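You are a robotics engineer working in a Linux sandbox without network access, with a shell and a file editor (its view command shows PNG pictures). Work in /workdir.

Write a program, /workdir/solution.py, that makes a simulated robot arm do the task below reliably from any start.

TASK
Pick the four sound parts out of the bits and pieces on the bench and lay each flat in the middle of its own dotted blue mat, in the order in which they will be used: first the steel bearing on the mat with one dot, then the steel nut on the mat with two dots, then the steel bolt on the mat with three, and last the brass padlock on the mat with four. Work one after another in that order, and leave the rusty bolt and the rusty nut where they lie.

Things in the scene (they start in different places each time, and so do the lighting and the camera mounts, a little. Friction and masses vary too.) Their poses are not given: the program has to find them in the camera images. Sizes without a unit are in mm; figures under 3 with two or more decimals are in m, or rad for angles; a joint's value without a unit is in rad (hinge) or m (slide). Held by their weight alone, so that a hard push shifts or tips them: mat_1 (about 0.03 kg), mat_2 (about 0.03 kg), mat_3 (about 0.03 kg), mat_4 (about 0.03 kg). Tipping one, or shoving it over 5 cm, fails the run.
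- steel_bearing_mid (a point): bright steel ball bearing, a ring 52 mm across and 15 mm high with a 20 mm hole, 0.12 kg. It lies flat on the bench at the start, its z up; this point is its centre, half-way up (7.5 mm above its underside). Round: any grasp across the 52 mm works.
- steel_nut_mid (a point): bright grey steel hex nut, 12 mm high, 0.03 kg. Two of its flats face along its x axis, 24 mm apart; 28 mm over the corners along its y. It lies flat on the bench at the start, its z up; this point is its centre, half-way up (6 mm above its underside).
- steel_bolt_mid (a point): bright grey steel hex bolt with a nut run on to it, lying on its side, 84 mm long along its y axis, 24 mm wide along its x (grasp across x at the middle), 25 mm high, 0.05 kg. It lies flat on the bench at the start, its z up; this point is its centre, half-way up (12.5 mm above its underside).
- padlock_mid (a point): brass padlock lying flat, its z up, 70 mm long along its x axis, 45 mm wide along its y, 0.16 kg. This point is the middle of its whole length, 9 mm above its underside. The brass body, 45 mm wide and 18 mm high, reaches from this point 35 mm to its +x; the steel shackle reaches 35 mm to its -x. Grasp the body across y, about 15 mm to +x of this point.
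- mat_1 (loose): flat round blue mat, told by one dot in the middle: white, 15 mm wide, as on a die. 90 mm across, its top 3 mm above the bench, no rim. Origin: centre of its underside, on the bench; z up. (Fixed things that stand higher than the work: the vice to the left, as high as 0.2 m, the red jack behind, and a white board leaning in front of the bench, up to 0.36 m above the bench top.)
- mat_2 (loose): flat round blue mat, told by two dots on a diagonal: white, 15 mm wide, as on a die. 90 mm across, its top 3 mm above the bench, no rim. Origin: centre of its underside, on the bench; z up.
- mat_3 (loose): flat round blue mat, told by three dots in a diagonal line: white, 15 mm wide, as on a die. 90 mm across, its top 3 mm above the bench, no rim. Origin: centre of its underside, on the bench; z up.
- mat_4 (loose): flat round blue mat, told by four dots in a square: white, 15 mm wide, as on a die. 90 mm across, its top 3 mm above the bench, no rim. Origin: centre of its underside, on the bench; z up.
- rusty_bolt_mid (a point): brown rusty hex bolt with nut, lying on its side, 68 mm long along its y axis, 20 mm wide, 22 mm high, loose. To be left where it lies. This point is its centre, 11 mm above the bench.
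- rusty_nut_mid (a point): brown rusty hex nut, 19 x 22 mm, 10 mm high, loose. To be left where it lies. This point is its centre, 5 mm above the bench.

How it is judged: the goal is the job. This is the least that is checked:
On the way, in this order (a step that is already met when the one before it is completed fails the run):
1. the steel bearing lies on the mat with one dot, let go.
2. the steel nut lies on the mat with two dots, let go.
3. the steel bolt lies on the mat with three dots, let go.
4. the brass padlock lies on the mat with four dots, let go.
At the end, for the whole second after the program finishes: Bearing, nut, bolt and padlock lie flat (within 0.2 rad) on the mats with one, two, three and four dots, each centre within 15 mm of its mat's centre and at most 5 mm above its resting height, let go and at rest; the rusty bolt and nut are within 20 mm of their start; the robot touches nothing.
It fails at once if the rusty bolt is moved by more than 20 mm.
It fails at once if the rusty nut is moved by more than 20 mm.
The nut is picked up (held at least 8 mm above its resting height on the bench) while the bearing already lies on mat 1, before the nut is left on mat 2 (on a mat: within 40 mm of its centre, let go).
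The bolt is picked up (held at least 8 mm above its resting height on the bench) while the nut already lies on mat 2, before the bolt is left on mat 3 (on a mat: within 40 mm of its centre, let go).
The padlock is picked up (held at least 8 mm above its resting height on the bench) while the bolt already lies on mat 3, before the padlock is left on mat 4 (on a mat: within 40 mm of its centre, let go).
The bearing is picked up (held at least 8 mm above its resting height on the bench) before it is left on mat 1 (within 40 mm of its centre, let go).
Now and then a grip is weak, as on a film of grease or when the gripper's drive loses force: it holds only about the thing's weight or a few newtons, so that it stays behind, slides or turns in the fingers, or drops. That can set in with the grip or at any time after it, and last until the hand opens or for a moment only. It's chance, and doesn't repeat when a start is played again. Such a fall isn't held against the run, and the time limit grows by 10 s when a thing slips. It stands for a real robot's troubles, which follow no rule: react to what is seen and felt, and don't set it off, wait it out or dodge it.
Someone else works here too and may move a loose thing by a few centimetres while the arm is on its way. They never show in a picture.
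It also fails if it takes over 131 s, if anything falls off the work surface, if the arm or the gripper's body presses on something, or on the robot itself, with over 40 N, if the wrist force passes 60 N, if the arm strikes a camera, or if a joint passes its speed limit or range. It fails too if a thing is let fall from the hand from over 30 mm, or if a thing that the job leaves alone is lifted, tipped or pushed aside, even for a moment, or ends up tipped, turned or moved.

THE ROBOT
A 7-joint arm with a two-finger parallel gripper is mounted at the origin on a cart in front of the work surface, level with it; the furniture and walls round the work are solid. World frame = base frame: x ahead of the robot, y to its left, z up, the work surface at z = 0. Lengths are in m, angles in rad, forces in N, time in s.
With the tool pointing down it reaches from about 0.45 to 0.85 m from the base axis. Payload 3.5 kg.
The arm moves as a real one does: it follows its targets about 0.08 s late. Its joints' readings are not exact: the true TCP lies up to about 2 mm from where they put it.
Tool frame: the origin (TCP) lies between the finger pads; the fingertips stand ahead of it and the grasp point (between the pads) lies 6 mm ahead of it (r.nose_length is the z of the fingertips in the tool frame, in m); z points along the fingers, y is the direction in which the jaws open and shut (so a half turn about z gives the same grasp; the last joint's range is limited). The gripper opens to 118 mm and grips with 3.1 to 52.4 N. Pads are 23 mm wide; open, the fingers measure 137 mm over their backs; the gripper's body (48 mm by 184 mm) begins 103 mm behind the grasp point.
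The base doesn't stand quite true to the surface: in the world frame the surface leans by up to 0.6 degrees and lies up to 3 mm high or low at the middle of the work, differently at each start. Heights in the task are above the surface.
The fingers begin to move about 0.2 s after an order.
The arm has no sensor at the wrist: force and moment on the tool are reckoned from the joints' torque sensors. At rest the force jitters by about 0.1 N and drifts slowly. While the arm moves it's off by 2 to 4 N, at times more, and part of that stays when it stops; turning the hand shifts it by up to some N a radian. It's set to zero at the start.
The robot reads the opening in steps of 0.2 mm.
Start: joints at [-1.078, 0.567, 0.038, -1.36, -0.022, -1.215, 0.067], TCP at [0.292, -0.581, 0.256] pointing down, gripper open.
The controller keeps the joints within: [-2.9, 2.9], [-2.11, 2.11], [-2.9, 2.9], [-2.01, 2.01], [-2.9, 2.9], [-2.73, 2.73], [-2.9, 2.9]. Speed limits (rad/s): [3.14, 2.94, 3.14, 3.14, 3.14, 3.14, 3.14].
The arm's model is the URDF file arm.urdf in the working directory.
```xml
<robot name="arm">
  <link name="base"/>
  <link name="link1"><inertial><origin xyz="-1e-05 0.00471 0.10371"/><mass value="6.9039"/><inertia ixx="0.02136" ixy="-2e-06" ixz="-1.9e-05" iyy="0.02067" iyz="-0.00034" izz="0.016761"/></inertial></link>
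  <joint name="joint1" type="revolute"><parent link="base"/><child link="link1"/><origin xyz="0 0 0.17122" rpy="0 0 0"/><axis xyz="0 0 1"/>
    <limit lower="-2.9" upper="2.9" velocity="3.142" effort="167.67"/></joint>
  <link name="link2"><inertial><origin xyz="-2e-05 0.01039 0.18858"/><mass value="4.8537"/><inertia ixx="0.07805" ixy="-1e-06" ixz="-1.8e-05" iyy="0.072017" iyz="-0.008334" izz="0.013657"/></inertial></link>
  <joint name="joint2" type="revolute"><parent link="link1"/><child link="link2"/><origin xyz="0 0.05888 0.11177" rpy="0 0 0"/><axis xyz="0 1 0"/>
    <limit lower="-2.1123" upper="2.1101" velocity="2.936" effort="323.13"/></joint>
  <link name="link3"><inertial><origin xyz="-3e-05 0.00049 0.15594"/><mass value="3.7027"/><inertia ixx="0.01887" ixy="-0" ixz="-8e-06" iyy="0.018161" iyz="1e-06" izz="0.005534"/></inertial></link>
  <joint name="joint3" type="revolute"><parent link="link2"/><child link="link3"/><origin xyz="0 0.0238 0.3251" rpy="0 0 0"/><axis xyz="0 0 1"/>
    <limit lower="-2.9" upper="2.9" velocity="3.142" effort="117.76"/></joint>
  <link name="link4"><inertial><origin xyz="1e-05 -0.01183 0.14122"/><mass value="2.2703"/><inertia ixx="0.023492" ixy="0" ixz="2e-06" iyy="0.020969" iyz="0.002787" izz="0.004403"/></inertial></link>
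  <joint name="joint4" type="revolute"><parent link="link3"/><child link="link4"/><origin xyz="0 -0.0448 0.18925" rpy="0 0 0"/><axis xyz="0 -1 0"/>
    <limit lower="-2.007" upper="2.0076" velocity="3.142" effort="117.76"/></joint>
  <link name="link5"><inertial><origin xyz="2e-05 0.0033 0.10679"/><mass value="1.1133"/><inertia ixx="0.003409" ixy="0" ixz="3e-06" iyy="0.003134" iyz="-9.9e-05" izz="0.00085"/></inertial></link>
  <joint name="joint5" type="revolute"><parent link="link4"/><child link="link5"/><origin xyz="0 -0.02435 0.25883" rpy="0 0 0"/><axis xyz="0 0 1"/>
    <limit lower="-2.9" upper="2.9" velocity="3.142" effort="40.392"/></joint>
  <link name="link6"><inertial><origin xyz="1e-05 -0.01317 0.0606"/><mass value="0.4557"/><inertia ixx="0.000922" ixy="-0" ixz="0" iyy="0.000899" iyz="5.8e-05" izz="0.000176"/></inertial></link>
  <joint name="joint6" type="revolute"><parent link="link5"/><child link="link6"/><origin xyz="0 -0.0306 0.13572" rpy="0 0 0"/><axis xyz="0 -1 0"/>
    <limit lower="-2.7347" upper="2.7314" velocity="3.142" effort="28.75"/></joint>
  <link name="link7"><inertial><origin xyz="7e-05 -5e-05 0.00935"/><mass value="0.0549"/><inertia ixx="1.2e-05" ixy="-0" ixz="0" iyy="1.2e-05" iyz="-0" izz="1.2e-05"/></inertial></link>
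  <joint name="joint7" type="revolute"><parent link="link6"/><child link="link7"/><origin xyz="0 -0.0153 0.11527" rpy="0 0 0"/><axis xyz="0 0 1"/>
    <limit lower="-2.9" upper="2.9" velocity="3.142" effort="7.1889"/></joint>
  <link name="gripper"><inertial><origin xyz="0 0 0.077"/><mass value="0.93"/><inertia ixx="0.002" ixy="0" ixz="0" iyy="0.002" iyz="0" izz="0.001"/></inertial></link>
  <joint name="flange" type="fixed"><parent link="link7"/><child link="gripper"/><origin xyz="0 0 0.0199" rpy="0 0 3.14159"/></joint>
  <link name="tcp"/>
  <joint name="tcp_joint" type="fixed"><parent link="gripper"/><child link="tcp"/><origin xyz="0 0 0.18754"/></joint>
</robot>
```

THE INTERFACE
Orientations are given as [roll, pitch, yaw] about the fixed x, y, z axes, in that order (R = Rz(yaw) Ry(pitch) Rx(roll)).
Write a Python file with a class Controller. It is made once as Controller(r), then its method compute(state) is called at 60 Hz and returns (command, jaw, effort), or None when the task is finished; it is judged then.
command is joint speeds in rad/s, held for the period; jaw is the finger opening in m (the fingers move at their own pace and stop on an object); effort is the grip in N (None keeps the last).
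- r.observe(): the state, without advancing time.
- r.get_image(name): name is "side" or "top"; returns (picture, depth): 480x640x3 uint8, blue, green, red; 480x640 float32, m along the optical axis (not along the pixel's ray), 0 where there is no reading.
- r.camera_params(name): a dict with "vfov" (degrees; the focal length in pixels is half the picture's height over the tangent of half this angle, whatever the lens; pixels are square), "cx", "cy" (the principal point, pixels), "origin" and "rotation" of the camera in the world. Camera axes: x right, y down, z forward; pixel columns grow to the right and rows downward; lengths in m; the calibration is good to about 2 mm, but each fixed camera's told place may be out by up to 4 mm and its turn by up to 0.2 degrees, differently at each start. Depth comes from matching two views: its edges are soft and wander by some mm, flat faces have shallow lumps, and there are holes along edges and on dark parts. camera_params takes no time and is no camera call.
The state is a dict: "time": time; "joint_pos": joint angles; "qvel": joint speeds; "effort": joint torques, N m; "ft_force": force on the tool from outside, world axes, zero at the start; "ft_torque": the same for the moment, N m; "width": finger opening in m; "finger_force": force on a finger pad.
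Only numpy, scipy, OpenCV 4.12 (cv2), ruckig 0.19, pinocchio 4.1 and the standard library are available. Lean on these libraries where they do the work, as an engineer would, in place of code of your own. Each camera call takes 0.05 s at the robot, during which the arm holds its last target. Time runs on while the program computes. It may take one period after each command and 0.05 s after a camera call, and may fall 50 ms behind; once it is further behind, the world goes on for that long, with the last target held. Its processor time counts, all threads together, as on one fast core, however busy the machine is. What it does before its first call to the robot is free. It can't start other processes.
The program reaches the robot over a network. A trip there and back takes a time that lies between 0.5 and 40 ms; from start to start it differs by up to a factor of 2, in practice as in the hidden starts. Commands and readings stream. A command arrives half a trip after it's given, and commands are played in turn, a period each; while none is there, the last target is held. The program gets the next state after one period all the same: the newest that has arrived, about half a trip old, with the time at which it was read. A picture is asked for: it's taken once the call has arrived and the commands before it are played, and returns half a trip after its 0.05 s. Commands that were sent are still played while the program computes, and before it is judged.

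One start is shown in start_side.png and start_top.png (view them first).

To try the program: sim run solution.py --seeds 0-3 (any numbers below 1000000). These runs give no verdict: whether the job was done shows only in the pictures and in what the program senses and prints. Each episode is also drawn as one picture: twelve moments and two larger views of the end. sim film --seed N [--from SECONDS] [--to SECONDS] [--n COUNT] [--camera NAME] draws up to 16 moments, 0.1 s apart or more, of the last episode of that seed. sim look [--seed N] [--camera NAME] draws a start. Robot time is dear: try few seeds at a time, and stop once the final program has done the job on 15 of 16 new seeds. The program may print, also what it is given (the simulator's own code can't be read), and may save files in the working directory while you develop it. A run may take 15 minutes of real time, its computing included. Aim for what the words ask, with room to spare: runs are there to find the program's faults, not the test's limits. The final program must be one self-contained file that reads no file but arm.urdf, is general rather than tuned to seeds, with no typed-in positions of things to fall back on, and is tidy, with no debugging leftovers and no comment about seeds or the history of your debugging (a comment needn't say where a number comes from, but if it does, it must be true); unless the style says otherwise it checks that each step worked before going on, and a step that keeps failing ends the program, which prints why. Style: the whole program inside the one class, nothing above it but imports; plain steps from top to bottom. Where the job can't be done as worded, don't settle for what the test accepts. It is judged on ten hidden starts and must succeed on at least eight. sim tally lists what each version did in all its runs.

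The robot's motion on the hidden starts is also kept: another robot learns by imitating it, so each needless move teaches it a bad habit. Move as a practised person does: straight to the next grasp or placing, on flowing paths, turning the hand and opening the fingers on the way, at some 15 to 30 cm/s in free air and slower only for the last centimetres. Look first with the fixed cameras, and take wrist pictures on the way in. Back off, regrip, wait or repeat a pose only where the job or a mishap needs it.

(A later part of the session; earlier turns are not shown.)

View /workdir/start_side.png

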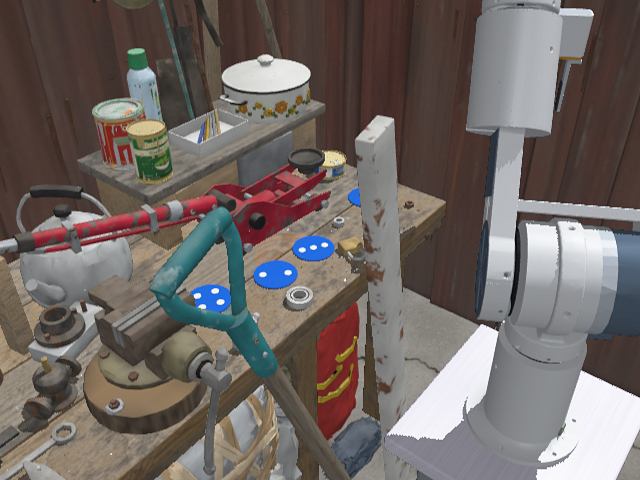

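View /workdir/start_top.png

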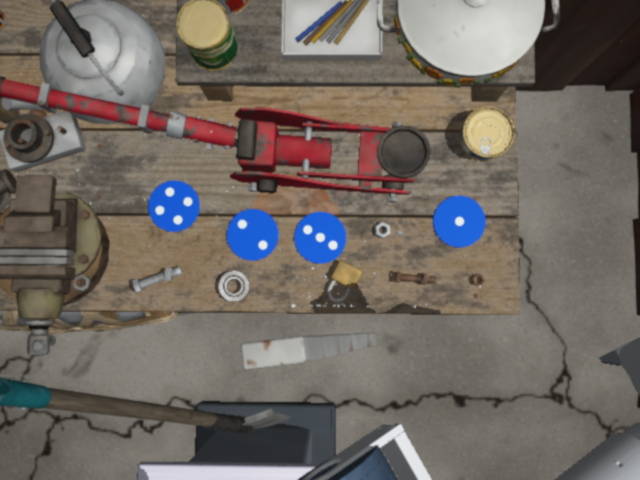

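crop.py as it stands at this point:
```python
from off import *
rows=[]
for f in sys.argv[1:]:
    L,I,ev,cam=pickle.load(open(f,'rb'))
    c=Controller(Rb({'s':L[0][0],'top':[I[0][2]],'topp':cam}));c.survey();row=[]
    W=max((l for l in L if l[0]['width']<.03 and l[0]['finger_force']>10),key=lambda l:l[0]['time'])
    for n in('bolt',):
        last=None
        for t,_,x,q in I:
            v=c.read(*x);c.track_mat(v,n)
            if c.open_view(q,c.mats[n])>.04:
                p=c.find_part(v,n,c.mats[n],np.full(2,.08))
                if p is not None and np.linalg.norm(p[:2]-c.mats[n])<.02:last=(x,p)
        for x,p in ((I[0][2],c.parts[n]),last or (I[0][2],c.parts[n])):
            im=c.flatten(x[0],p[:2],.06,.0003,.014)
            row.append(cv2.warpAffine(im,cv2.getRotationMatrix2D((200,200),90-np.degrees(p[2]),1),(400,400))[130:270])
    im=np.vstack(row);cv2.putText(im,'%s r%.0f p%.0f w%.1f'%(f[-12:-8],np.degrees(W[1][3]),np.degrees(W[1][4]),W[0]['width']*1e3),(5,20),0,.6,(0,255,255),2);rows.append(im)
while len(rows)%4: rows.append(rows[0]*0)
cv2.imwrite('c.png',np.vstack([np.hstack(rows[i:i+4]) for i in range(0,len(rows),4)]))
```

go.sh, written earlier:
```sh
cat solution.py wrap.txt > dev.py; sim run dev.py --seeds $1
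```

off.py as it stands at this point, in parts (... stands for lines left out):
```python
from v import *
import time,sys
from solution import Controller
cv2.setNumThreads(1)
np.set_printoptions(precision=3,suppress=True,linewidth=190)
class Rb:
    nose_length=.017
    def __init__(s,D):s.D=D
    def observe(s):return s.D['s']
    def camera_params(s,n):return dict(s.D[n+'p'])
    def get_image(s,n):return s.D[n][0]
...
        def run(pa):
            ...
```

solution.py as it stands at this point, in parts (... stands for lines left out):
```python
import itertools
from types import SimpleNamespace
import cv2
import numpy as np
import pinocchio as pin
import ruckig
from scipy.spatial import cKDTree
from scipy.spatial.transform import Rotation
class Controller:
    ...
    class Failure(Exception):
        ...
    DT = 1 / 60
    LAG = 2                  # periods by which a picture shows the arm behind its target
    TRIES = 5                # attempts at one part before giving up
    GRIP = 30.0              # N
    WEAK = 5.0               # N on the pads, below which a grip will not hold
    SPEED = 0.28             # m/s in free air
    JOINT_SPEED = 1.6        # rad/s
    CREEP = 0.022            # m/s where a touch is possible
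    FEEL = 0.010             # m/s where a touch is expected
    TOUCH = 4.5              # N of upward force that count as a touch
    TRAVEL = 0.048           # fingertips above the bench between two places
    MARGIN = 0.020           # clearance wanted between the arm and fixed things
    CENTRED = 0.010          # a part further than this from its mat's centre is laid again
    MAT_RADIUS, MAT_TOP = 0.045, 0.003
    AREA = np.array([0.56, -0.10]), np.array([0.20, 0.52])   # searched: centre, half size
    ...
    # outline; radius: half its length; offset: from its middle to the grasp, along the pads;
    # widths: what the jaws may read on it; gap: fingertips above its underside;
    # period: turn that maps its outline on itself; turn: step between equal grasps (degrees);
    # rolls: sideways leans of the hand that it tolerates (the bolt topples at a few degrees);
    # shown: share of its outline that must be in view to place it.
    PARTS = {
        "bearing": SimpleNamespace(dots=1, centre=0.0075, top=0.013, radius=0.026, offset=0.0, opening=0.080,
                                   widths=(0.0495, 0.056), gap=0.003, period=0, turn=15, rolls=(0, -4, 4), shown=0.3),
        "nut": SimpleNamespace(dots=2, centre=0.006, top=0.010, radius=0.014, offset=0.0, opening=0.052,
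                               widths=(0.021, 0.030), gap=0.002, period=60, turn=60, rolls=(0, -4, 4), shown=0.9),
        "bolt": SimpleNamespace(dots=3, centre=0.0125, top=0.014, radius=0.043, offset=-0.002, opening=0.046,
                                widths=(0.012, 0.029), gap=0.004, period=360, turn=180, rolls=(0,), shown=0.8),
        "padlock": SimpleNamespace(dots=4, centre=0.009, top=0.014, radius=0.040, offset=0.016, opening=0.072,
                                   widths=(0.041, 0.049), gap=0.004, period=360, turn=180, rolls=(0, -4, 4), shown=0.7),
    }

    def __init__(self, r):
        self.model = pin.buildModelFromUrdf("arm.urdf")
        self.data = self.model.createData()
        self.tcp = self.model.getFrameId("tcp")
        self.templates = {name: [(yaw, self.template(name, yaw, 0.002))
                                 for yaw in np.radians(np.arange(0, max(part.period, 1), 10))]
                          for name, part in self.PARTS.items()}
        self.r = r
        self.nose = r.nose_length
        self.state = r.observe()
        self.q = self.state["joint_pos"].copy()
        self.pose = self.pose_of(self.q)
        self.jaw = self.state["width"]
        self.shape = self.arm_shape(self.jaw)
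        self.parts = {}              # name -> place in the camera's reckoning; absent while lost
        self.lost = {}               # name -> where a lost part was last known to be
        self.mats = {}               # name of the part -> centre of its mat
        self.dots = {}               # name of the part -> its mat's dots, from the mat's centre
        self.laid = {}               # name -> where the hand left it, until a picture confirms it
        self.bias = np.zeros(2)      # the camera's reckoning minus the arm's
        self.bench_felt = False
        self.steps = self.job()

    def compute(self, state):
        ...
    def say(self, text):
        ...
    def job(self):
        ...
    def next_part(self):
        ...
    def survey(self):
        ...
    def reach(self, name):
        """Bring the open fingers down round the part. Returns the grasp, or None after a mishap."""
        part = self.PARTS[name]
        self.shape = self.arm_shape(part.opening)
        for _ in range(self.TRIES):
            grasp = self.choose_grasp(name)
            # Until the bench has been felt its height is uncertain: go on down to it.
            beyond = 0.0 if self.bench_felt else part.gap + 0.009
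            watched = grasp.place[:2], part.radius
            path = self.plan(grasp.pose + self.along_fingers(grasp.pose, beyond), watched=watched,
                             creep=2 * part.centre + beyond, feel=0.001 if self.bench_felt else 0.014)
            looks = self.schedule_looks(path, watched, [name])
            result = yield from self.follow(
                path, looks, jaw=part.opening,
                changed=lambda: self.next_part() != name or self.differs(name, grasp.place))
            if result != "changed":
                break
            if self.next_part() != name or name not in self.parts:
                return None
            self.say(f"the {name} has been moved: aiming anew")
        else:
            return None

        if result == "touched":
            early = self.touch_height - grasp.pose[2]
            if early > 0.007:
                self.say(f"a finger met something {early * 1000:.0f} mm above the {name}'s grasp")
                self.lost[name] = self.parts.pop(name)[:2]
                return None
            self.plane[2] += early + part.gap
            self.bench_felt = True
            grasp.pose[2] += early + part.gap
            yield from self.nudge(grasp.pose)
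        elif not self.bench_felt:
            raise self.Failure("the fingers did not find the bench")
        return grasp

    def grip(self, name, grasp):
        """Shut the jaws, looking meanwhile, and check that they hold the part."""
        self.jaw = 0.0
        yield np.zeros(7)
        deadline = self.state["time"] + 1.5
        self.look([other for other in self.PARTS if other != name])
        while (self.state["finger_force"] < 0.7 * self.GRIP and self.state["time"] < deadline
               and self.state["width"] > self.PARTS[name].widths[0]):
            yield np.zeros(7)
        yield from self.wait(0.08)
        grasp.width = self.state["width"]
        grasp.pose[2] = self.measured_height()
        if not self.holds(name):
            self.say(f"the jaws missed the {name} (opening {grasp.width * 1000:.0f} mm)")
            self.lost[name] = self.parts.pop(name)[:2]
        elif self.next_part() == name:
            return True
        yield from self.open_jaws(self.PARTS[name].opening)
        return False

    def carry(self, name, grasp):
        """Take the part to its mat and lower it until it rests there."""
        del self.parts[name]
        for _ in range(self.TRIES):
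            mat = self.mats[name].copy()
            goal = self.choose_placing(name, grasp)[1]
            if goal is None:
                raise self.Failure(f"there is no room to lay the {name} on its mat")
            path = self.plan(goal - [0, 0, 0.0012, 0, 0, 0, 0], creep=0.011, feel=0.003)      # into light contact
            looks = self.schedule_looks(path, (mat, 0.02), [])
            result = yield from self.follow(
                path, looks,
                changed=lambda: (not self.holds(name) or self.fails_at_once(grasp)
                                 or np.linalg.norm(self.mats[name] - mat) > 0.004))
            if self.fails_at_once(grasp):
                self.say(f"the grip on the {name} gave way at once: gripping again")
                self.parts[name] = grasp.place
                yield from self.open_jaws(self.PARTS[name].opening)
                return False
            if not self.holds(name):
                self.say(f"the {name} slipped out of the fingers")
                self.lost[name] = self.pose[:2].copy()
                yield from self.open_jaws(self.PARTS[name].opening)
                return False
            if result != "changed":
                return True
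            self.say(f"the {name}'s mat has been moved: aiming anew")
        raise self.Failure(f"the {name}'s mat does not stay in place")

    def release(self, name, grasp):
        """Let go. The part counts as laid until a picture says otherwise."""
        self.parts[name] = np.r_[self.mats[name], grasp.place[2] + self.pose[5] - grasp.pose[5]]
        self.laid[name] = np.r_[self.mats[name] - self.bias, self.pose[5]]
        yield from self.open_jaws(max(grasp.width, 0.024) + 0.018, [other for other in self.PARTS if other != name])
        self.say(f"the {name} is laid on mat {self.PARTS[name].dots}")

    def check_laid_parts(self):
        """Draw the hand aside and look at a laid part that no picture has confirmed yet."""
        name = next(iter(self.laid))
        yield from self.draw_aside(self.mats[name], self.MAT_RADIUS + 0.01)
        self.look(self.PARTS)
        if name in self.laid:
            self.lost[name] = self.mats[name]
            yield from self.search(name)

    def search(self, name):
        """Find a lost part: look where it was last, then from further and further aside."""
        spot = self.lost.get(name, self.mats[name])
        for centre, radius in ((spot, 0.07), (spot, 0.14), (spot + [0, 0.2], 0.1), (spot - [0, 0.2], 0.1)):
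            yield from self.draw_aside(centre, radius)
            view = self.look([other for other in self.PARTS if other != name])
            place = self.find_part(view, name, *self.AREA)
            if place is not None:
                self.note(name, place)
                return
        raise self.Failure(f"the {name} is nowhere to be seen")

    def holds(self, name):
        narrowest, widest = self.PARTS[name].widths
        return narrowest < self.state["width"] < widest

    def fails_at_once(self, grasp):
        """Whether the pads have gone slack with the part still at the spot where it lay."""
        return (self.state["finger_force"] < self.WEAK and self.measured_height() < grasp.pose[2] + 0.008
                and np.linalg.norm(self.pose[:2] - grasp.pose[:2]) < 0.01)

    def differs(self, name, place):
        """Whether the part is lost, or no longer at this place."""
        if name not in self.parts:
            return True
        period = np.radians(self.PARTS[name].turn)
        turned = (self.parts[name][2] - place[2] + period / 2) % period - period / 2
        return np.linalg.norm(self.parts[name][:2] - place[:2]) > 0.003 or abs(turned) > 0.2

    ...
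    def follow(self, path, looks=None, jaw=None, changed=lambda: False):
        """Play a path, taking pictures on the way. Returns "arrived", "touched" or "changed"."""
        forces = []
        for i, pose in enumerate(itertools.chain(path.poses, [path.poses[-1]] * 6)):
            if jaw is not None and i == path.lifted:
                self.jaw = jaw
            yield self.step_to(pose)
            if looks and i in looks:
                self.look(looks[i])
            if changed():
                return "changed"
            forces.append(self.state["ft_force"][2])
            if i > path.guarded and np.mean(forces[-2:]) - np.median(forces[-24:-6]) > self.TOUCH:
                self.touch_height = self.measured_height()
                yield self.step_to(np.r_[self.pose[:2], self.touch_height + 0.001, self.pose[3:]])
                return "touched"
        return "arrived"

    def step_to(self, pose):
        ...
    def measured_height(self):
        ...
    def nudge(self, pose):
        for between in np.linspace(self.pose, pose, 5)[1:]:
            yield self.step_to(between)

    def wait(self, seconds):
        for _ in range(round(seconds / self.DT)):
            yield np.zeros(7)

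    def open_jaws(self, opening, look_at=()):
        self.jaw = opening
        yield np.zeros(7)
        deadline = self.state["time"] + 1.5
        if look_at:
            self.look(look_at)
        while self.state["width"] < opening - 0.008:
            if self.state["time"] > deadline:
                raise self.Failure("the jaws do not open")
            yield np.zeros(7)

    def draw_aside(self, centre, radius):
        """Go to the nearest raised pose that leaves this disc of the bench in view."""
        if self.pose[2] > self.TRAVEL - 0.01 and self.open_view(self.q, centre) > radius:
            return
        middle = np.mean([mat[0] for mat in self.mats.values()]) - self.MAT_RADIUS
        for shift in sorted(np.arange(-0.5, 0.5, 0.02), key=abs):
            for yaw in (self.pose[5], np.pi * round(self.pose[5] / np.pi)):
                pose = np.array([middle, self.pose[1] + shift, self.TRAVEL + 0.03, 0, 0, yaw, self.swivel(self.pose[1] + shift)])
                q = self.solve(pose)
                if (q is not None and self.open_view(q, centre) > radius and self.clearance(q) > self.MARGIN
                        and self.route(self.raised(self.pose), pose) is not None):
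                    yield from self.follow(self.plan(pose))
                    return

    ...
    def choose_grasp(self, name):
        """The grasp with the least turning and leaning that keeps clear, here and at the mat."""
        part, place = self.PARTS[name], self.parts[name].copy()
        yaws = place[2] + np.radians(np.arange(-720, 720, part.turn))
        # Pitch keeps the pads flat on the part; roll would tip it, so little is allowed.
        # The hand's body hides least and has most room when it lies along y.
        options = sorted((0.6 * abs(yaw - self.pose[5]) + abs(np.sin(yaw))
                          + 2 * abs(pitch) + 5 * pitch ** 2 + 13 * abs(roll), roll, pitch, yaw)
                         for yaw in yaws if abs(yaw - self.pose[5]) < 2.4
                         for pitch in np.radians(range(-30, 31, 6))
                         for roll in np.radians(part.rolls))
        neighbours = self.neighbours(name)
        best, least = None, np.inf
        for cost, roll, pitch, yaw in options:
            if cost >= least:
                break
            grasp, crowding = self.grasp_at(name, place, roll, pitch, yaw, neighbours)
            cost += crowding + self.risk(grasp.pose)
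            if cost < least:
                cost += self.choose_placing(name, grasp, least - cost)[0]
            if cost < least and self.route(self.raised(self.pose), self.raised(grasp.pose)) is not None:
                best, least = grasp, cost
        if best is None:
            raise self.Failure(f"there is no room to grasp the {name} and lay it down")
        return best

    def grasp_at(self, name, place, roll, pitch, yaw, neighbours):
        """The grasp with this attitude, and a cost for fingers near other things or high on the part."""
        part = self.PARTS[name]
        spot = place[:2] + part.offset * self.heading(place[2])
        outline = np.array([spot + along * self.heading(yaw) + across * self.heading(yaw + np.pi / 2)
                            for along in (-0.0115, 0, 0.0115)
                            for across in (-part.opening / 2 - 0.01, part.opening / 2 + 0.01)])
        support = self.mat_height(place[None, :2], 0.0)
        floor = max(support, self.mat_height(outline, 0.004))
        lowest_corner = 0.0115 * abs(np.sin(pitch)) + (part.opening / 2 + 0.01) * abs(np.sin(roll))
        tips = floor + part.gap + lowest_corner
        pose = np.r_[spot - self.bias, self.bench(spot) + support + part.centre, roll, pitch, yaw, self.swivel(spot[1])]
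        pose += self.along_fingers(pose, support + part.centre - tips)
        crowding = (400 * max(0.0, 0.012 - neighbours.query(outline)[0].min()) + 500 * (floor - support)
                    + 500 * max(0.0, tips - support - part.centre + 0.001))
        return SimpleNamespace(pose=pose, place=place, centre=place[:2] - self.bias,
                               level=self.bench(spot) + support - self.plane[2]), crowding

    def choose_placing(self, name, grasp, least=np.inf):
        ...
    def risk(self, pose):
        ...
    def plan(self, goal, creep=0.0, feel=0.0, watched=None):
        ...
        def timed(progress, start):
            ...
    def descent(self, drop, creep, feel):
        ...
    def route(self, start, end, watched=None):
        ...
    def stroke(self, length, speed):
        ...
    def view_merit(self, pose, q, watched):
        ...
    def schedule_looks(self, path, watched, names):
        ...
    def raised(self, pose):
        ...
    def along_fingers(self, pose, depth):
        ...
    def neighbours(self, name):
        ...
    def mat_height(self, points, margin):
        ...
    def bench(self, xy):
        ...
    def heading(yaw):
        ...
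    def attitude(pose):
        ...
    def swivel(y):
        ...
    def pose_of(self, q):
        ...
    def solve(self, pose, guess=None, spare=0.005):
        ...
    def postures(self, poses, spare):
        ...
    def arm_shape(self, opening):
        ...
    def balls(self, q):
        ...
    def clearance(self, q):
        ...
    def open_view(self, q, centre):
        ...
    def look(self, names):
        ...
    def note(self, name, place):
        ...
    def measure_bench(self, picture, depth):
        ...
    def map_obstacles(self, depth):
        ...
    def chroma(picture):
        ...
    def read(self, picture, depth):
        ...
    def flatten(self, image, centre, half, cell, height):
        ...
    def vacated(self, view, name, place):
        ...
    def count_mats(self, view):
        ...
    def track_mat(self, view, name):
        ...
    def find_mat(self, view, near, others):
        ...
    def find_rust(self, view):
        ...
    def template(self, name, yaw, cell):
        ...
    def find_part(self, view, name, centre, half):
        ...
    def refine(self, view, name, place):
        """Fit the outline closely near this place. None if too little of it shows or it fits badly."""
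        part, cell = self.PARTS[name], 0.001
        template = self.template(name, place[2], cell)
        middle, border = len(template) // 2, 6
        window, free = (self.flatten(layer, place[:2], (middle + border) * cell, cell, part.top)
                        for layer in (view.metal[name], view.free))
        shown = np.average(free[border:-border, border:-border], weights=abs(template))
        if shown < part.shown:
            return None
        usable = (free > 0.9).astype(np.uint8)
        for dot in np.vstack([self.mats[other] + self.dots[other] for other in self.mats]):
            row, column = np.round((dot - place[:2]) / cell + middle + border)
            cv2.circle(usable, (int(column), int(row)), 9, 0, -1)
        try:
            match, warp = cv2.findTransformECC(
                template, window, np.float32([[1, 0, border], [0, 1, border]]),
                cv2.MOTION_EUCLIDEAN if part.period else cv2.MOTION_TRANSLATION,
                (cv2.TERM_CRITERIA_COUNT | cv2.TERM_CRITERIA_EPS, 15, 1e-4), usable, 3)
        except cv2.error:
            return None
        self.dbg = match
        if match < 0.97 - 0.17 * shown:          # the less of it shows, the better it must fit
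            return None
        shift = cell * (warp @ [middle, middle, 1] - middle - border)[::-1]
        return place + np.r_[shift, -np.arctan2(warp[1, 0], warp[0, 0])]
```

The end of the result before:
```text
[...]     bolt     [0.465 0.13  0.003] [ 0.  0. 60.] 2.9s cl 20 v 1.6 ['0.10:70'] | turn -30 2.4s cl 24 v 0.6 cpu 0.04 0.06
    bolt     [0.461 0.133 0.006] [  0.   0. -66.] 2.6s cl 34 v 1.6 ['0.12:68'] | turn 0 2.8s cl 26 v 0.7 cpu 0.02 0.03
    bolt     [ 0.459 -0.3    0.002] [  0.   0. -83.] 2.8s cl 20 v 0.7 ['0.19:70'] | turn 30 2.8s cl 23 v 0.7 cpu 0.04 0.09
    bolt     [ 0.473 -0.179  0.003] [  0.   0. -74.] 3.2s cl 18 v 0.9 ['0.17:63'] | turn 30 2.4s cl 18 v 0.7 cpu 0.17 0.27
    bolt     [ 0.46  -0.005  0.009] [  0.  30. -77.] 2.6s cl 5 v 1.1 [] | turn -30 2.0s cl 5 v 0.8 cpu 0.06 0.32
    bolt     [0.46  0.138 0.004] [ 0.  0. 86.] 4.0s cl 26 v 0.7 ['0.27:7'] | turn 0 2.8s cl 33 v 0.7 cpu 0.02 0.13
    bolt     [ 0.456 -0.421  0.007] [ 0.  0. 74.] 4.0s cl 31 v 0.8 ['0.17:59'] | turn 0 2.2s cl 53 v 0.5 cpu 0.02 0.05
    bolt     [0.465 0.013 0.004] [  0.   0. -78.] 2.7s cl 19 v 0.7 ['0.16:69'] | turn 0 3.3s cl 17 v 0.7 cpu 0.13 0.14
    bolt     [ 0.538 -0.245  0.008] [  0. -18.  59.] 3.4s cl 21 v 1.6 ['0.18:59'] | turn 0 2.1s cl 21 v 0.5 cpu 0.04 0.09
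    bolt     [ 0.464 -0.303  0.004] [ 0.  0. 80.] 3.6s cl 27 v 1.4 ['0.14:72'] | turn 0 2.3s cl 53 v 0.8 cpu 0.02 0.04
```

```bash
cd /workdir; python3 - <<'E'
s=open('solution.py').read()
def rep(a,b,n=1):
    global s
    assert s.count(a)==n,(a,s.count(a))
    s=s.replace(a,b)
def between(a,b,new):
    global s
    i=s.index(a);j=s.index(b,i);s=s[:i]+new+s[j:]
between("        # Pitch keeps the pads","        neighbours = self.neighbours(name)",'''        # The hand's body hides least and has most room when it lies along y. Pitch keeps the pads
        # flat on the part and so costs less than roll. More swivel reaches nearer the base.
        options = sorted((0.6 * abs(yaw - self.pose[5]) + abs(np.sin(yaw)) + 2 * abs(pitch) + 5 * pitch ** 2
                          + 13 * abs(roll) - 2.5 * more, (roll, pitch, yaw, self.swivel(place[1]) + more))
                         for yaw in yaws if abs(yaw - self.pose[5]) < 2.4
                         for pitch in np.radians(range(-30, 31, 6))
                         for roll in np.radians(part.rolls)
                         for more in (0.0, -0.35))
''')
rep("for cost, roll, pitch, yaw in options:","for cost, angles in options:")
rep("self.grasp_at(name, place, roll, pitch, yaw, neighbours)","self.grasp_at(name, place, angles, neighbours)")
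rep("def grasp_at(self, name, place, roll, pitch, yaw, neighbours):","def grasp_at(self, name, place, angles, neighbours):")
rep('''        part = self.PARTS[name]
        spot = place''','''        part, (roll, pitch, yaw, _) = self.PARTS[name], angles
        spot = place''')
rep("part.centre, roll, pitch, yaw, self.swivel(spot[1])]","part.centre, angles]")
rep('''centre=place[:2] - self.bias,
''','''centre=place[:2] - self.bias, gap=floor + part.gap - support,
''')
rep('''            yield from self.nudge(grasp.pose)
''','''            # Aiming higher for a moment overcomes the joints' friction.
            yield from self.nudge(grasp.pose + [0, 0, 0.003, 0, 0, 0, 0])
            yield from self.nudge(grasp.pose)
''')
rep("np.linspace(self.pose, pose, 5)","np.linspace(self.pose, pose, 7)")
rep('''        grasp.pose[2] = self.measured_height()
''','''        grasp.gap += self.measured_height() - grasp.pose[2]
        grasp.pose[2] = self.measured_height()
''')
rep('''            path = self.plan(goal - [0, 0, 0.0012, 0, 0, 0, 0], creep=0.011, feel=0.003)      # into light contact
''','''            # Aim a little low, into light contact, but not so low that the fingertips reach the mat.
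            beyond = min(0.0025, grasp.gap - 0.0015)
            path = self.plan(goal - [0, 0, beyond, 0, 0, 0, 0], creep=0.010 + beyond, feel=0.0015 + beyond)
''')
rep("widths=(0.0495, 0.056), gap=0.003","widths=(0.0495, 0.056), gap=0.004")
rep("widths=(0.021, 0.030), gap=0.002","widths=(0.021, 0.030), gap=0.003")
open('solution.py','w').write(s)
E
python3 off.py v | sed 's/np.int64//g' >o.txt;  grep -e bolt o.txt| grep -v '\[ *0\. *0\. ' | cut -c1-130; grep -v -e bolt -e survey o.txt | grep -v '\[ *0\. *0\. ' | cut -c1-130;  mv L/* L0/; sh go.sh 0 | grep -v -e "is laid" -e drawn -e dbg;  sh go.sh 2-5 | grep -v -e "is laid" -e drawn -e dbg; sh go.sh 9 | grep -v -e "is laid" -e drawn -e dbg; sh go.sh 16-17 | grep -v -e "is laid" -e drawn -e dbg; python3 crop.py L/*.pk
```

View /workdir/c.png

```text
    bolt     [ 0.468 -0.184  0.008] [  0. -30.  66.] 3.2s cl 12 v 1.6 ['0.10:53'] | turn -15 2.9s cl 12 v 0.7 cpu 0.19 0.26
    bolt     [ 0.551 -0.24   0.008] [  0. -24.  56.] 3.5s cl 17 v 1.6 ['0.20:67'] | turn 0 2.2s cl 18 v 0.6 cpu 0.10 0.24
    bolt     [ 0.549 -0.256  0.009] [ 0. 24. 91.] 2.6s cl 20 v 1.6 ['0.10:59'] | turn 0 3.0s cl 20 v 0.7 cpu 0.23 0.30
    bolt     [ 0.537 -0.238  0.008] [  0. -30.  71.] 3.4s cl 20 v 1.6 ['0.04:6'] | turn -15 3.0s cl 18 v 0.7 cpu 0.34 0.46
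    bolt     [ 0.547 -0.246  0.009] [  0. -24. -92.] 3.3s cl 16 v 1.6 ['0.11:73'] | turn -30 2.2s cl 16 v 1.0 cpu 0.10 0.15
    bolt     [0.458 0.006 0.005] [ 0.  6. 75.] 2.7s cl 21 v 1.6 ['0.10:74'] | turn 0 2.4s cl 32 v 0.7 cpu 0.03 0.04
    bolt     [ 0.545 -0.24   0.008] [   0.  -24. -101.] 3.3s cl 13 v 1.6 ['0.08:42'] | turn -30 2.2s cl 13 v 0.9 cpu 0.15 0.25
    bolt     [ 0.461 -0.184  0.011] [ 0. 30. 60.] 2.6s cl 15 v 1.5 ['0.11:72'] | turn -30 2.0s cl 15 v 1.2 cpu 0.20 0.23
    bolt     [ 0.552 -0.241  0.008] [  0. -18. -88.] 2.8s cl 14 v 1.6 ['0.11:68'] | turn -15 2.1s cl 14 v 0.6 cpu 0.07 0.10
    bolt     [ 0.46  -0.008  0.007] [  0. -18. -77.] 2.9s cl 18 v 1.6 ['0.13:47'] | turn 0 2.1s cl 19 v 1.3 cpu 0.14 0.32
    bolt     [ 0.538 -0.245  0.008] [  0. -18.  59.] 2.9s cl 20 v 1.6 ['0.16:73'] | turn 0 2.1s cl 21 v 0.5 cpu 0.04 0.05
    padlock  [0.475 0.126 0.009] [4. 0. 9.] 3.3s cl 15 v 1.6 ['0.12:65'] | turn -15 2.4s cl 15 v 0.5 cpu 0.06 0.18
    bearing  [0.454 0.004 0.006] [0. 6. 0.] 4.1s cl 24 v 0.8 ['0.21:49'] | turn 0 2.4s cl 27 v 0.6 cpu 0.03 0.11
    bearing  [ 0.451 -0.002  0.006] [0. 6. 0.] 4.2s cl 50 v 0.7 ['0.08:9'] | turn 0 2.1s cl 40 v 0.5 cpu 0.03 0.16
    nut      [ 0.458 -0.     0.004] [  0.   6. -27.] 2.7s cl 33 v 1.2 ['0.08:38'] | turn 0 2.3s cl 33 v 0.6 cpu 0.02 0.10
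    bearing  [0.447 0.003 0.004] [0. 6. 0.] 4.2s cl 53 v 0.7 ['0.08:10'] | turn 0 3.2s cl 25 v 0.7 cpu 0.03 0.15
    padlock  [ 0.562 -0.241  0.006] [ 0. -6. 19.] 3.0s cl 21 v 1.6 ['0.15:72'] | turn 0 2.1s cl 23 v 0.5 cpu 0.14 0.20
    nut      [0.455 0.006 0.005] [  0.   6. -27.] 3.6s cl 23 v 0.6 ['0.08:33'] | turn -15 2.4s cl 22 v 0.6 cpu 0.04 0.12
    padlock  [0.485 0.128 0.008] [ 4.  0. -6.] 2.5s cl 19 v 1.4 ['0.13:62'] | turn 0 2.4s cl 19 v 0.6 cpu 0.06 0.08
    bearing  [ 0.46  -0.002  0.006] [0. 6. 0.] 4.3s cl 40 v 0.6 ['0.10:52'] | turn 0 2.1s cl 25 v 0.5 cpu 0.02 0.15
    nut      [0.459 0.131 0.005] [ 4.  0. -3.] 3.1s cl 17 v 0.6 ['0.10:41'] | turn 0 2.2s cl 17 v 0.7 cpu 0.06 0.15
    bearing  [ 0.457 -0.009  0.004] [0. 6. 0.] 4.1s cl 25 v 0.7 ['0.20:45'] | turn 0 2.1s cl 35 v 0.5 cpu 0.03 0.11
    padlock  [0.469 0.125 0.005] [ 4.  0. 21.] 3.9s cl 21 v 0.7 ['0.25:15'] | turn 0 2.7s cl 19 v 0.6 cpu 0.05 0.17
    nut      [0.459 0.005 0.004] [ 0.  6. 29.] 2.6s cl 41 v 1.1 ['0.08:42'] | turn 0 2.1s cl 20 v 0.5 cpu 0.02 0.03
seed 0: ran (30.11 s, 0.7 s of it while the program computed)
  peaks (forces smoothed over 0.04 s; joint_speed as a share of its limit): {'wrist_N': 16.21, 'joint_speed': 0.51}
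  printed:
      9.7 s  the bearing is seen 2.1 mm from its mat's centre
     17.5 s  the nut is seen 1.9 mm from its mat's centre
     21.5 s  the bolt is seen 4.1 mm from its mat's centre
     28.7 s  the padlock is seen 2.6 mm from its mat's centre
     28.7 s  all four parts are seen in the middle of their mats
    L/533496518.pk bias [3.5 1.4] plane [-0.0002  0.0049  0.0029] 3.4 t 12.9 w80 | 6.9 t 2.7 w51 | 9.7 a 0.0 w52 | 13.1 t 2.9 w23 | 17.5 a 0.0 w46 | 20.1 t 3.4 w23 | 23.7 a 0.0 w72 | 26.9 t 3.6 w45 | 28.7 a 0.0 w63
1 run
seed 2: ran (31.19 s, 1.25 s of it while the program computed)
  peaks (forces smoothed over 0.04 s; joint_speed as a share of its limit): {'wrist_N': 16.95, 'joint_speed': 0.51}; upsets: ['steel_bearing was moved 19 mm at 1.7 s']
  printed:
      1.8 s  the bearing has been moved: aiming anew
     10.1 s  the bearing is seen 1.4 mm from its mat's centre
     16.0 s  the nut is seen 1.6 mm from its mat's centre
     25.2 s  the bolt is seen 6.4 mm from its mat's centre
     29.8 s  the padlock is seen 1.8 mm from its mat's centre
     29.8 s  all four parts are seen in the middle of their mats
    L/965805937.pk bias [0.3 1.5] plane [0.0051 0.009  0.0004] 1.8 c 79.9 w80 | 4.4 t 10.4 w80 | 7.2 t 2.6 w51 | 10.1 a 0.0 w52 | 13.7 t 3.2 w24 | 17.8 a 0.0 w46 | 21.5 t 2.4 w23 | 25.2 a 0.0 w72 | 28.0 t 3.5 w45 | 29.8 a 0.0 w63
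seed 3: ran (31.99 s, 0.98 s of it while the program computed)
  peaks (forces smoothed over 0.04 s; joint_speed as a share of its limit): {'wrist_N': 22.32, 'joint_speed': 0.5}; upsets: ['steel_bearing was moved 25 mm at 2.4 s']
  printed:
      3.2 s  the bearing has been moved: aiming anew
     10.7 s  the bearing is seen 4.6 mm from its mat's centre
     21.3 s  the nut is seen 2.3 mm from its mat's centre
     25.7 s  the bolt is seen 2.6 mm from its mat's centre
     30.5 s  the padlock is seen 1.0 mm from its mat's centre
     30.5 s  all four parts are seen in the middle of their mats
    L/595667466.pk bias [ 1.9 -3.6] plane [ 0.0119 -0.0002 -0.0013] 3.2 c 58.6 w80 | 5.9 t 8.7 w80 | 9.2 t 2.6 w51 | 12.3 a 0.0 w52 | 15.2 t 3.2 w23 | 18.7 a 0.0 w46 | 22.2 t 4.2 w23 | 25.7 a 0.0 w72 | 28.8 t 2.7 w45 | 30.5 a 0.0 w63
seed 4: ran (29.88 s, 1.04 s of it while the program computed)
  peaks (forces smoothed over 0.04 s; joint_speed as a share of its limit): {'wrist_N': 17.64, 'joint_speed': 0.5}
  printed:
      9.6 s  the bearing is seen 2.4 mm from its mat's centre
     16.4 s  the nut is seen 2.5 mm from its mat's centre
     21.3 s  the bolt is seen 2.3 mm from its mat's centre
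     28.5 s  the padlock is seen 1.4 mm from its mat's centre
     28.5 s  all four parts are seen in the middle of their mats
    L/73650099.pk bias [-2.6  0.9] plane [-0.0009 -0.0031  0.0023] 3.2 t 12.3 w80 | 6.8 t 2.3 w51 | 9.6 a 0.0 w52 | 12.4 t 2.3 w23 | 16.4 a 0.0 w46 | 19.1 t 2.9 w23 | 23.8 a 0.0 w72 | 26.7 t 2.8 w45 | 28.5 a 0.0 w63
seed 5: ran (30.41 s, 1.17 s of it while the program computed)
  peaks (forces smoothed over 0.04 s; joint_speed as a share of its limit): {'wrist_N': 14.76, 'joint_speed': 0.51}
  printed:
     10.3 s  the bearing is seen 1.9 mm from its mat's centre
     15.7 s  the nut is seen 1.4 mm from its mat's centre
     22.6 s  the bolt is seen 0.4 mm from its mat's centre
     29.0 s  the padlock is seen 0.9 mm from its mat's centre
     29.0 s  all four parts are seen in the middle of their mats
    L/794389125.pk bias [0.6 0.5] plane [-0.0025  0.011  -0.0011] 4.8 t 8.9 w80 | 7.5 t 3.1 w51 | 10.3 a 0.0 w52 | 12.7 t 2.8 w24 | 17.2 a 0.0 w46 | 20.8 t 2.6 w23 | 24.6 a 0.0 w72 | 27.3 t 3.9 w45 | 29.0 a 0.0 w63
4 run
seed 9: ran (29.17 s, 0.71 s of it while the program computed)
  peaks (forces smoothed over 0.04 s; joint_speed as a share of its limit): {'wrist_N': 14.79, 'joint_speed': 0.46}; upsets: ['steel_bearing was moved 22 mm at 1.2 s']
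  printed:
      1.2 s  the bearing has been moved: aiming anew
      9.4 s  the bearing is seen 2.3 mm from its mat's centre
     18.9 s  the nut is seen 0.4 mm from its mat's centre
     20.8 s  the bolt is seen 4.5 mm from its mat's centre
     27.8 s  the padlock is seen 2.0 mm from its mat's centre
     27.8 s  all four parts are seen in the middle of their mats
    L/140676719.pk bias [1.3 0.6] plane [-0.0045 -0.0042 -0.0018] 1.2 c 103.7 w80 | 3.9 t 8.2 w80 | 6.8 t 2.4 w51 | 11.1 a 0.0 w52 | 13.9 t 2.5 w23 | 17.3 a 0.0 w46 | 19.8 t 3.1 w23 | 22.8 a 0.0 w72 | 25.6 t 3.1 w45 | 27.8 a 0.0 w63
1 run
seed 16: ran (29.48 s, 0.7 s of it while the program computed)
  peaks (forces smoothed over 0.04 s; joint_speed as a share of its limit): {'wrist_N': 20.4, 'joint_speed': 0.5}; upsets: ['steel_bearing was moved 20 mm at 1.1 s']
  printed:
      1.4 s  the bearing has been moved: aiming anew
     11.1 s  the bearing is seen 2.0 mm from its mat's centre
     17.5 s  the nut is seen 1.0 mm from its mat's centre
     21.9 s  the bolt is seen 2.4 mm from its mat's centre
     28.1 s  the padlock is seen 1.0 mm from its mat's centre
     28.1 s  all four parts are seen in the middle of their mats
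    L/886811254.pk bias [ 1.2 -2.8] plane [-0.0004 -0.0087  0.0008] 1.4 c 87.4 w80 | 3.9 t 10.8 w80 | 7.8 t 4.3 w51 | 11.1 a 0.0 w52 | 13.6 t 2.9 w24 | 17.5 a 0.0 w46 | 20.0 t 3.3 w23 | 23.8 a 0.0 w72 | 26.4 t 3.4 w45 | 28.1 a 0.0 w63
seed 17: ran (33.56 s, 1.32 s of it while the program computed)
  peaks (forces smoothed over 0.04 s; joint_speed as a share of its limit): {'wrist_N': 19.96, 'joint_speed': 0.26}
  printed:
      9.7 s  the bearing is seen 1.2 mm from its mat's centre
     17.6 s  the nut is seen 1.4 mm from its mat's centre
     18.2 s  the grip on the bolt gave way at once: gripping again
     26.2 s  the bolt is seen 1.8 mm from its mat's centre
     32.1 s  the padlock is seen 0.6 mm from its mat's centre
     32.1 s  all four parts are seen in the middle of their mats
    L/337921300.pk bias [-0.5  0.8] plane [0.0015 0.0079 0.0017] 3.9 t 11.7 w80 | 7.1 t 3.0 w51 | 11.3 a 0.0 w52 | 14.3 t 5.1 w23 | 17.6 a 0.0 w46 | 18.2 c 0.5 w23 | 19.3 a 0.0 w46 | 22.6 t 3.4 w23 | 26.2 a 0.0 w72 | 30.0 t 3.4 w45 | 32.1 a 0.0 w63
2 run
```

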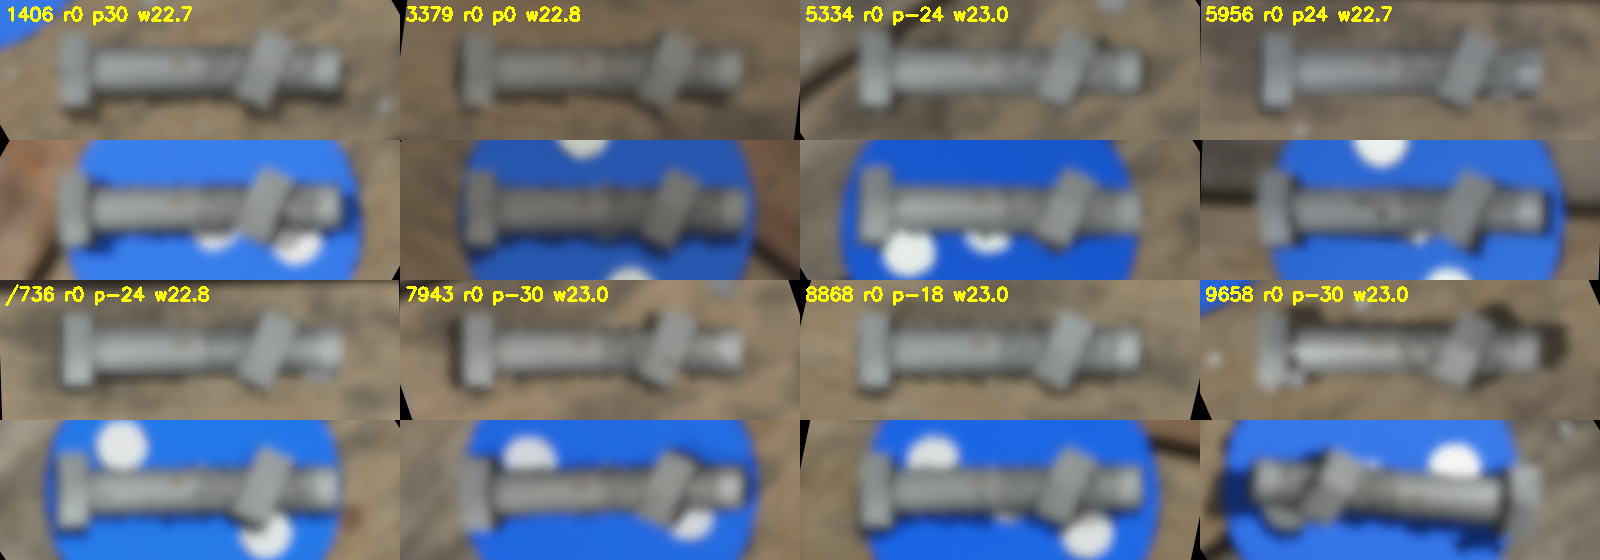

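```bash
cd /workdir; python3 - <<'E'
s=open('solution.py').read()
def rep(a,b,n=1):
    global s
    assert s.count(a)==n,(a,s.count(a))
    s=s.replace(a,b)
def between(a,b,new):
    global s
    i=s.index(a);j=s.index(b,i);s=s[:i]+new+s[j:]
rep("        self.dbg = match\n","")
rep("opening=0.046","opening=0.050")
rep('''        self.model = pin.build''','''        cv2.setNumThreads(1)
        self.model = pin.build''')
rep("if early > 0.007:","if early > 0.005:")
between("    def grip(self","    def check_laid_parts",'''    def grip(self, name, grasp):
        """Shut the jaws, looking meanwhile, and check that they hold the part."""
        narrowest, widest = self.PARTS[name].widths
        yield from self.set_jaws(0.0, look_at=self.others(name))
        deadline = self.state["time"] + 1.5
        while (self.state["finger_force"] < 0.7 * self.GRIP and self.state["width"] > narrowest
               and self.state["time"] < deadline):
            yield np.zeros(7)
        yield from self.wait(0.08)
        grasp.width = self.state["width"]
        grasp.gap += self.measured_height() - grasp.pose[2]
        grasp.pose[2] = self.measured_height()
        if not narrowest < grasp.width < widest:
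            self.say(f"the jaws missed the {name} (opening {grasp.width * 1000:.0f} mm)")
            self.lost[name] = self.parts.pop(name)[:2]
            self.plane[2], self.bench_felt = 0.0, False      # the hand may have stopped too high
        elif self.next_part() == name:
            return True
        yield from self.set_jaws(self.PARTS[name].opening)
        return False

    def carry(self, name, grasp):
        """Take the part to its mat and lower it until it rests there."""
        del self.parts[name]
        for _ in range(self.TRIES):
            mat = self.mats[name].copy()
            goal = self.choose_placing(name, grasp)[1]
            if goal is None:
                raise self.Failure(f"there is no room to lay the {name} on its mat")
            # Aim a little low, into light contact, but not so low that the fingertips reach the mat.
            beyond = min(0.0025, grasp.gap - 0.0015)
            path = self.plan(goal - [0, 0, beyond, 0, 0, 0, 0], creep=0.010 + beyond, feel=0.0015 + beyond)
            result = yield from self.follow(
                path, self.schedule_looks(path, (mat, 0.02), []),
                changed=lambda: (self.gave_way(grasp) or self.empty_handed()
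                                 or np.linalg.norm(self.mats[name] - mat) > 0.004))
            if self.gave_way(grasp) and result == "changed":
                self.say(f"the grip on the {name} gave way at once: gripping again")
                self.parts[name] = grasp.place
                yield from self.nudge(grasp.pose + self.along_fingers(grasp.pose, grasp.pose[2] - self.measured_height()))
                break
            if self.empty_handed():
                self.say(f"the {name} slipped out of the fingers")
                self.lost[name] = self.pose_of(self.state["joint_pos"])[:2]
                break
            if result == "changed":
                self.say(f"the {name}'s mat has been moved: aiming anew")
            elif self.pose[2] > goal[2] + 0.022:
                self.say(f"the {name} met something too high to let go")
            else:
                return True
        else:
            raise self.Failure(f"the {name} cannot be set down on its mat")
        yield from self.set_jaws(self.PARTS[name].opening)
        return False

    def release(self, name, grasp):
        """Let go. The part counts as laid until a picture says otherwise."""
        self.parts[name] = np.r_[self.mats[name], grasp.place[2] + self.pose[5] - grasp.pose[5]]
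        self.laid[name] = np.r_[self.mats[name] - self.bias, self.pose[5]]
        yield from self.set_jaws(grasp.width + 0.020, look_at=self.others(name))
        self.say(f"the {name} is laid on mat {self.PARTS[name].dots}")

''')
between("    def holds(self","    def differs(self",'''    def others(self, name):
        return [other for other in self.PARTS if other != name]

    def empty_handed(self):
        return self.state["width"] < 0.004

    def gave_way(self, grasp):
        """Whether the pads have gone slack before the part has left the spot where it lay."""
        return (self.state["finger_force"] < self.WEAK and self.measured_height() < grasp.pose[2] + 0.004
                and np.linalg.norm(self.pose[:2] - grasp.pose[:2]) < 0.012)

''')
rep("self.look([other for other in self.PARTS if other != name])","self.look(self.others(name))")
between("    def open_jaws(self","    def draw_aside",'''    def set_jaws(self, opening, look_at=()):
        """Give the jaws their order, and use the time they take for a picture."""
        self.jaw = opening
        yield np.zeros(7)
        if look_at:
            self.look(look_at)

    def wait_for_open_jaws(self):
        yield np.zeros(7)
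        deadline = self.state["time"] + 1.5
        while self.state["width"] < self.jaw - 0.008:
            if self.state["time"] > deadline:
                raise self.Failure("the jaws do not open")
            yield np.zeros(7)

''')
rep('''        forces = []
''','''        yield from self.wait_for_open_jaws()
        forces = []
''')
open('solution.py','w').write(s)
E
sed -n 75,330p solution.py
```

```text
        self.mats = {}               # name of the part -> centre of its mat
        self.dots = {}               # name of the part -> its mat's dots, from the mat's centre
        self.laid = {}               # name -> where the hand left it, until a picture confirms it
        self.bias = np.zeros(2)      # the camera's reckoning minus the arm's
        self.bench_felt = False
        self.steps = self.job()

    def compute(self, state):
        self.state = state
        try:
            speeds = next(self.steps, None)
        except self.Failure as why:
            print(f"Stopped at {state['time']:.1f} s: {why}")
            return None
        return None if speeds is None else (speeds, self.jaw, self.GRIP)

    def say(self, text):
        print(f"{self.state['time']:5.1f} s  {text}")

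    # ------------------------------------------------------------------ the job

    def job(self):
        self.survey()
        tries = dict.fromkeys(self.PARTS, 0)
        while self.next_part() or self.laid:
            name = self.next_part()
            if name is None:
                yield from self.check_laid_parts()
                continue
            tries[name] += 1
            if tries[name] > self.TRIES:
                raise self.Failure(f"the {name} is not on its mat after {self.TRIES} attempts")
            if name not in self.parts:
                yield from self.search(name)
                if self.next_part() != name:
                    continue
            grasp = yield from self.reach(name)
            if grasp and (yield from self.grip(name, grasp)) and (yield from self.carry(name, grasp)):
                yield from self.release(name, grasp)
        self.say("all four parts are seen in the middle of their mats")

    def next_part(self):
        """The first part that is not known to lie in the middle of its mat."""
        for name in self.PARTS:
            if name not in self.parts or np.linalg.norm(self.parts[name][:2] - self.mats[name]) > self.CENTRED:
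                return name
        return None

    def survey(self):
        """Measure the bench, the fixed things, the mats and the parts before moving."""
        self.camera = self.r.camera_params("top")
        self.camera["matrix"] = Rotation.from_euler("xyz", self.camera["rotation"]).as_matrix()
        focal = 240 / np.tan(np.radians(self.camera["vfov"]) / 2)
        self.lens = np.array([[focal, 0, self.camera["cx"]], [0, focal, self.camera["cy"]], [0, 0, 1]])
        pixels = np.dstack([*np.meshgrid(np.arange(640), np.arange(480)), np.ones((480, 640))])
        self.rays = (pixels @ (self.camera["matrix"] @ np.linalg.inv(self.lens)).T).astype(np.float32)
        picture, depth = self.r.get_image("top")
        self.measure_bench(picture, depth)
        self.map_obstacles(depth)
        view = self.read(picture, depth)
        self.count_mats(view)
        self.find_rust(view)
        for name in self.PARTS:
            place = self.find_part(view, name, *self.AREA)
            if place is not None:
                self.parts[name] = place

    def reach(self, name):
        """Bring the open fingers down round the part. Returns the grasp, or None after a mishap."""
        part = self.PARTS[name]
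        self.shape = self.arm_shape(part.opening)
        for _ in range(self.TRIES):
            grasp = self.choose_grasp(name)
            # Until the bench has been felt its height is uncertain: go on down to it.
            beyond = 0.0 if self.bench_felt else part.gap + 0.009
            watched = grasp.place[:2], part.radius
            path = self.plan(grasp.pose + self.along_fingers(grasp.pose, beyond), watched=watched,
                             creep=2 * part.centre + beyond, feel=0.001 if self.bench_felt else 0.014)
            looks = self.schedule_looks(path, watched, [name])
            result = yield from self.follow(
                path, looks, jaw=part.opening,
                changed=lambda: self.next_part() != name or self.differs(name, grasp.place))
            if result != "changed":
                break
            if self.next_part() != name or name not in self.parts:
                return None
            self.say(f"the {name} has been moved: aiming anew")
        else:
            return None

        if result == "touched":
            early = self.touch_height - grasp.pose[2]
            if early > 0.005:
                self.say(f"a finger met something {early * 1000:.0f} mm above the {name}'s grasp")
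                self.lost[name] = self.parts.pop(name)[:2]
                return None
            self.plane[2] += early + part.gap
            self.bench_felt = True
            grasp.pose[2] += early + part.gap
            # Aiming higher for a moment overcomes the joints' friction.
            yield from self.nudge(grasp.pose + [0, 0, 0.003, 0, 0, 0, 0])
            yield from self.nudge(grasp.pose)
        elif not self.bench_felt:
            raise self.Failure("the fingers did not find the bench")
        return grasp

    def grip(self, name, grasp):
        """Shut the jaws, looking meanwhile, and check that they hold the part."""
        narrowest, widest = self.PARTS[name].widths
        yield from self.set_jaws(0.0, look_at=self.others(name))
        deadline = self.state["time"] + 1.5
        while (self.state["finger_force"] < 0.7 * self.GRIP and self.state["width"] > narrowest
               and self.state["time"] < deadline):
            yield np.zeros(7)
        yield from self.wait(0.08)
        grasp.width = self.state["width"]
        grasp.gap += self.measured_height() - grasp.pose[2]
        grasp.pose[2] = self.measured_height()
        if not narrowest < grasp.width < widest:
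            self.say(f"the jaws missed the {name} (opening {grasp.width * 1000:.0f} mm)")
            self.lost[name] = self.parts.pop(name)[:2]
            self.plane[2], self.bench_felt = 0.0, False      # the hand may have stopped too high
        elif self.next_part() == name:
            return True
        yield from self.set_jaws(self.PARTS[name].opening)
        return False

    def carry(self, name, grasp):
        """Take the part to its mat and lower it until it rests there."""
        del self.parts[name]
        for _ in range(self.TRIES):
            mat = self.mats[name].copy()
            goal = self.choose_placing(name, grasp)[1]
            if goal is None:
                raise self.Failure(f"there is no room to lay the {name} on its mat")
            # Aim a little low, into light contact, but not so low that the fingertips reach the mat.
            beyond = min(0.0025, grasp.gap - 0.0015)
            path = self.plan(goal - [0, 0, beyond, 0, 0, 0, 0], creep=0.010 + beyond, feel=0.0015 + beyond)
            result = yield from self.follow(
                path, self.schedule_looks(path, (mat, 0.02), []),
                changed=lambda: (self.gave_way(grasp) or self.empty_handed()
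                                 or np.linalg.norm(self.mats[name] - mat) > 0.004))
            if self.gave_way(grasp) and result == "changed":
                self.say(f"the grip on the {name} gave way at once: gripping again")
                self.parts[name] = grasp.place
                yield from self.nudge(grasp.pose + self.along_fingers(grasp.pose, grasp.pose[2] - self.measured_height()))
                break
            if self.empty_handed():
                self.say(f"the {name} slipped out of the fingers")
                self.lost[name] = self.pose_of(self.state["joint_pos"])[:2]
                break
            if result == "changed":
                self.say(f"the {name}'s mat has been moved: aiming anew")
            elif self.pose[2] > goal[2] + 0.022:
                self.say(f"the {name} met something too high to let go")
            else:
                return True
        else:
            raise self.Failure(f"the {name} cannot be set down on its mat")
        yield from self.set_jaws(self.PARTS[name].opening)
        return False

    def release(self, name, grasp):
        """Let go. The part counts as laid until a picture says otherwise."""
        self.parts[name] = np.r_[self.mats[name], grasp.place[2] + self.pose[5] - grasp.pose[5]]
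        self.laid[name] = np.r_[self.mats[name] - self.bias, self.pose[5]]
        yield from self.set_jaws(grasp.width + 0.020, look_at=self.others(name))
        self.say(f"the {name} is laid on mat {self.PARTS[name].dots}")

    def check_laid_parts(self):
        """Draw the hand aside and look at a laid part that no picture has confirmed yet."""
        name = next(iter(self.laid))
        yield from self.draw_aside(self.mats[name], self.MAT_RADIUS + 0.01)
        self.look(self.PARTS)
        if name in self.laid:
            self.lost[name] = self.mats[name]
            yield from self.search(name)

    def search(self, name):
        """Find a lost part: look where it was last, then from further and further aside."""
        spot = self.lost.get(name, self.mats[name])
        for centre, radius in ((spot, 0.07), (spot, 0.14), (spot + [0, 0.2], 0.1), (spot - [0, 0.2], 0.1)):
            yield from self.draw_aside(centre, radius)
            view = self.look(self.others(name))
            place = self.find_part(view, name, *self.AREA)
            if place is not None:
                self.note(name, place)
                return
        raise self.Failure(f"the {name} is nowhere to be seen")

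    def others(self, name):
        return [other for other in self.PARTS if other != name]

    def empty_handed(self):
        return self.state["width"] < 0.004

    def gave_way(self, grasp):
        """Whether the pads have gone slack before the part has left the spot where it lay."""
        return (self.state["finger_force"] < self.WEAK and self.measured_height() < grasp.pose[2] + 0.004
                and np.linalg.norm(self.pose[:2] - grasp.pose[:2]) < 0.012)

    def differs(self, name, place):
        """Whether the part is lost, or no longer at this place."""
        if name not in self.parts:
            return True
        period = np.radians(self.PARTS[name].turn)
        turned = (self.parts[name][2] - place[2] + period / 2) % period - period / 2
        return np.linalg.norm(self.parts[name][:2] - place[:2]) > 0.003 or abs(turned) > 0.2

    # ------------------------------------------------------------------ moving

    def follow(self, path, looks=None, jaw=None, changed=lambda: False):
        """Play a path, taking pictures on the way. Returns "arrived", "touched" or "changed"."""
        yield from self.wait_for_open_jaws()
        forces = []
        for i, pose in enumerate(itertools.chain(path.poses, [path.poses[-1]] * 6)):
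            if jaw is not None and i == path.lifted:
                self.jaw = jaw
            yield self.step_to(pose)
            if looks and i in looks:
                self.look(looks[i])
            if changed():
                return "changed"
            forces.append(self.state["ft_force"][2])
            if i > path.guarded and np.mean(forces[-2:]) - np.median(forces[-24:-6]) > self.TOUCH:
                self.touch_height = self.measured_height()
                yield self.step_to(np.r_[self.pose[:2], self.touch_height + 0.001, self.pose[3:]])
                return "touched"
        return "arrived"

    def step_to(self, pose):
        """Joint speeds that bring the target to this pose in one period."""
        q = self.solve(pose, self.q)
        if q is None or np.any(np.abs(q - self.q) > 0.9 * self.model.velocityLimit * self.DT):
            raise self.Failure("the arm cannot follow its path")
        speeds = (q - self.q) / self.DT
        self.q, self.pose = q, pose.copy()
        return speeds

    def measured_height(self):
        return self.pose_of(self.state["joint_pos"])[2]

    def nudge(self, pose):
        for between in np.linspace(self.pose, pose, 7)[1:]:
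            yield self.step_to(between)

    def wait(self, seconds):
        for _ in range(round(seconds / self.DT)):
            yield np.zeros(7)

    def set_jaws(self, opening, look_at=()):
        """Give the jaws their order, and use the time they take for a picture."""
        self.jaw = opening
        yield np.zeros(7)
        if look_at:
            self.look(look_at)
```

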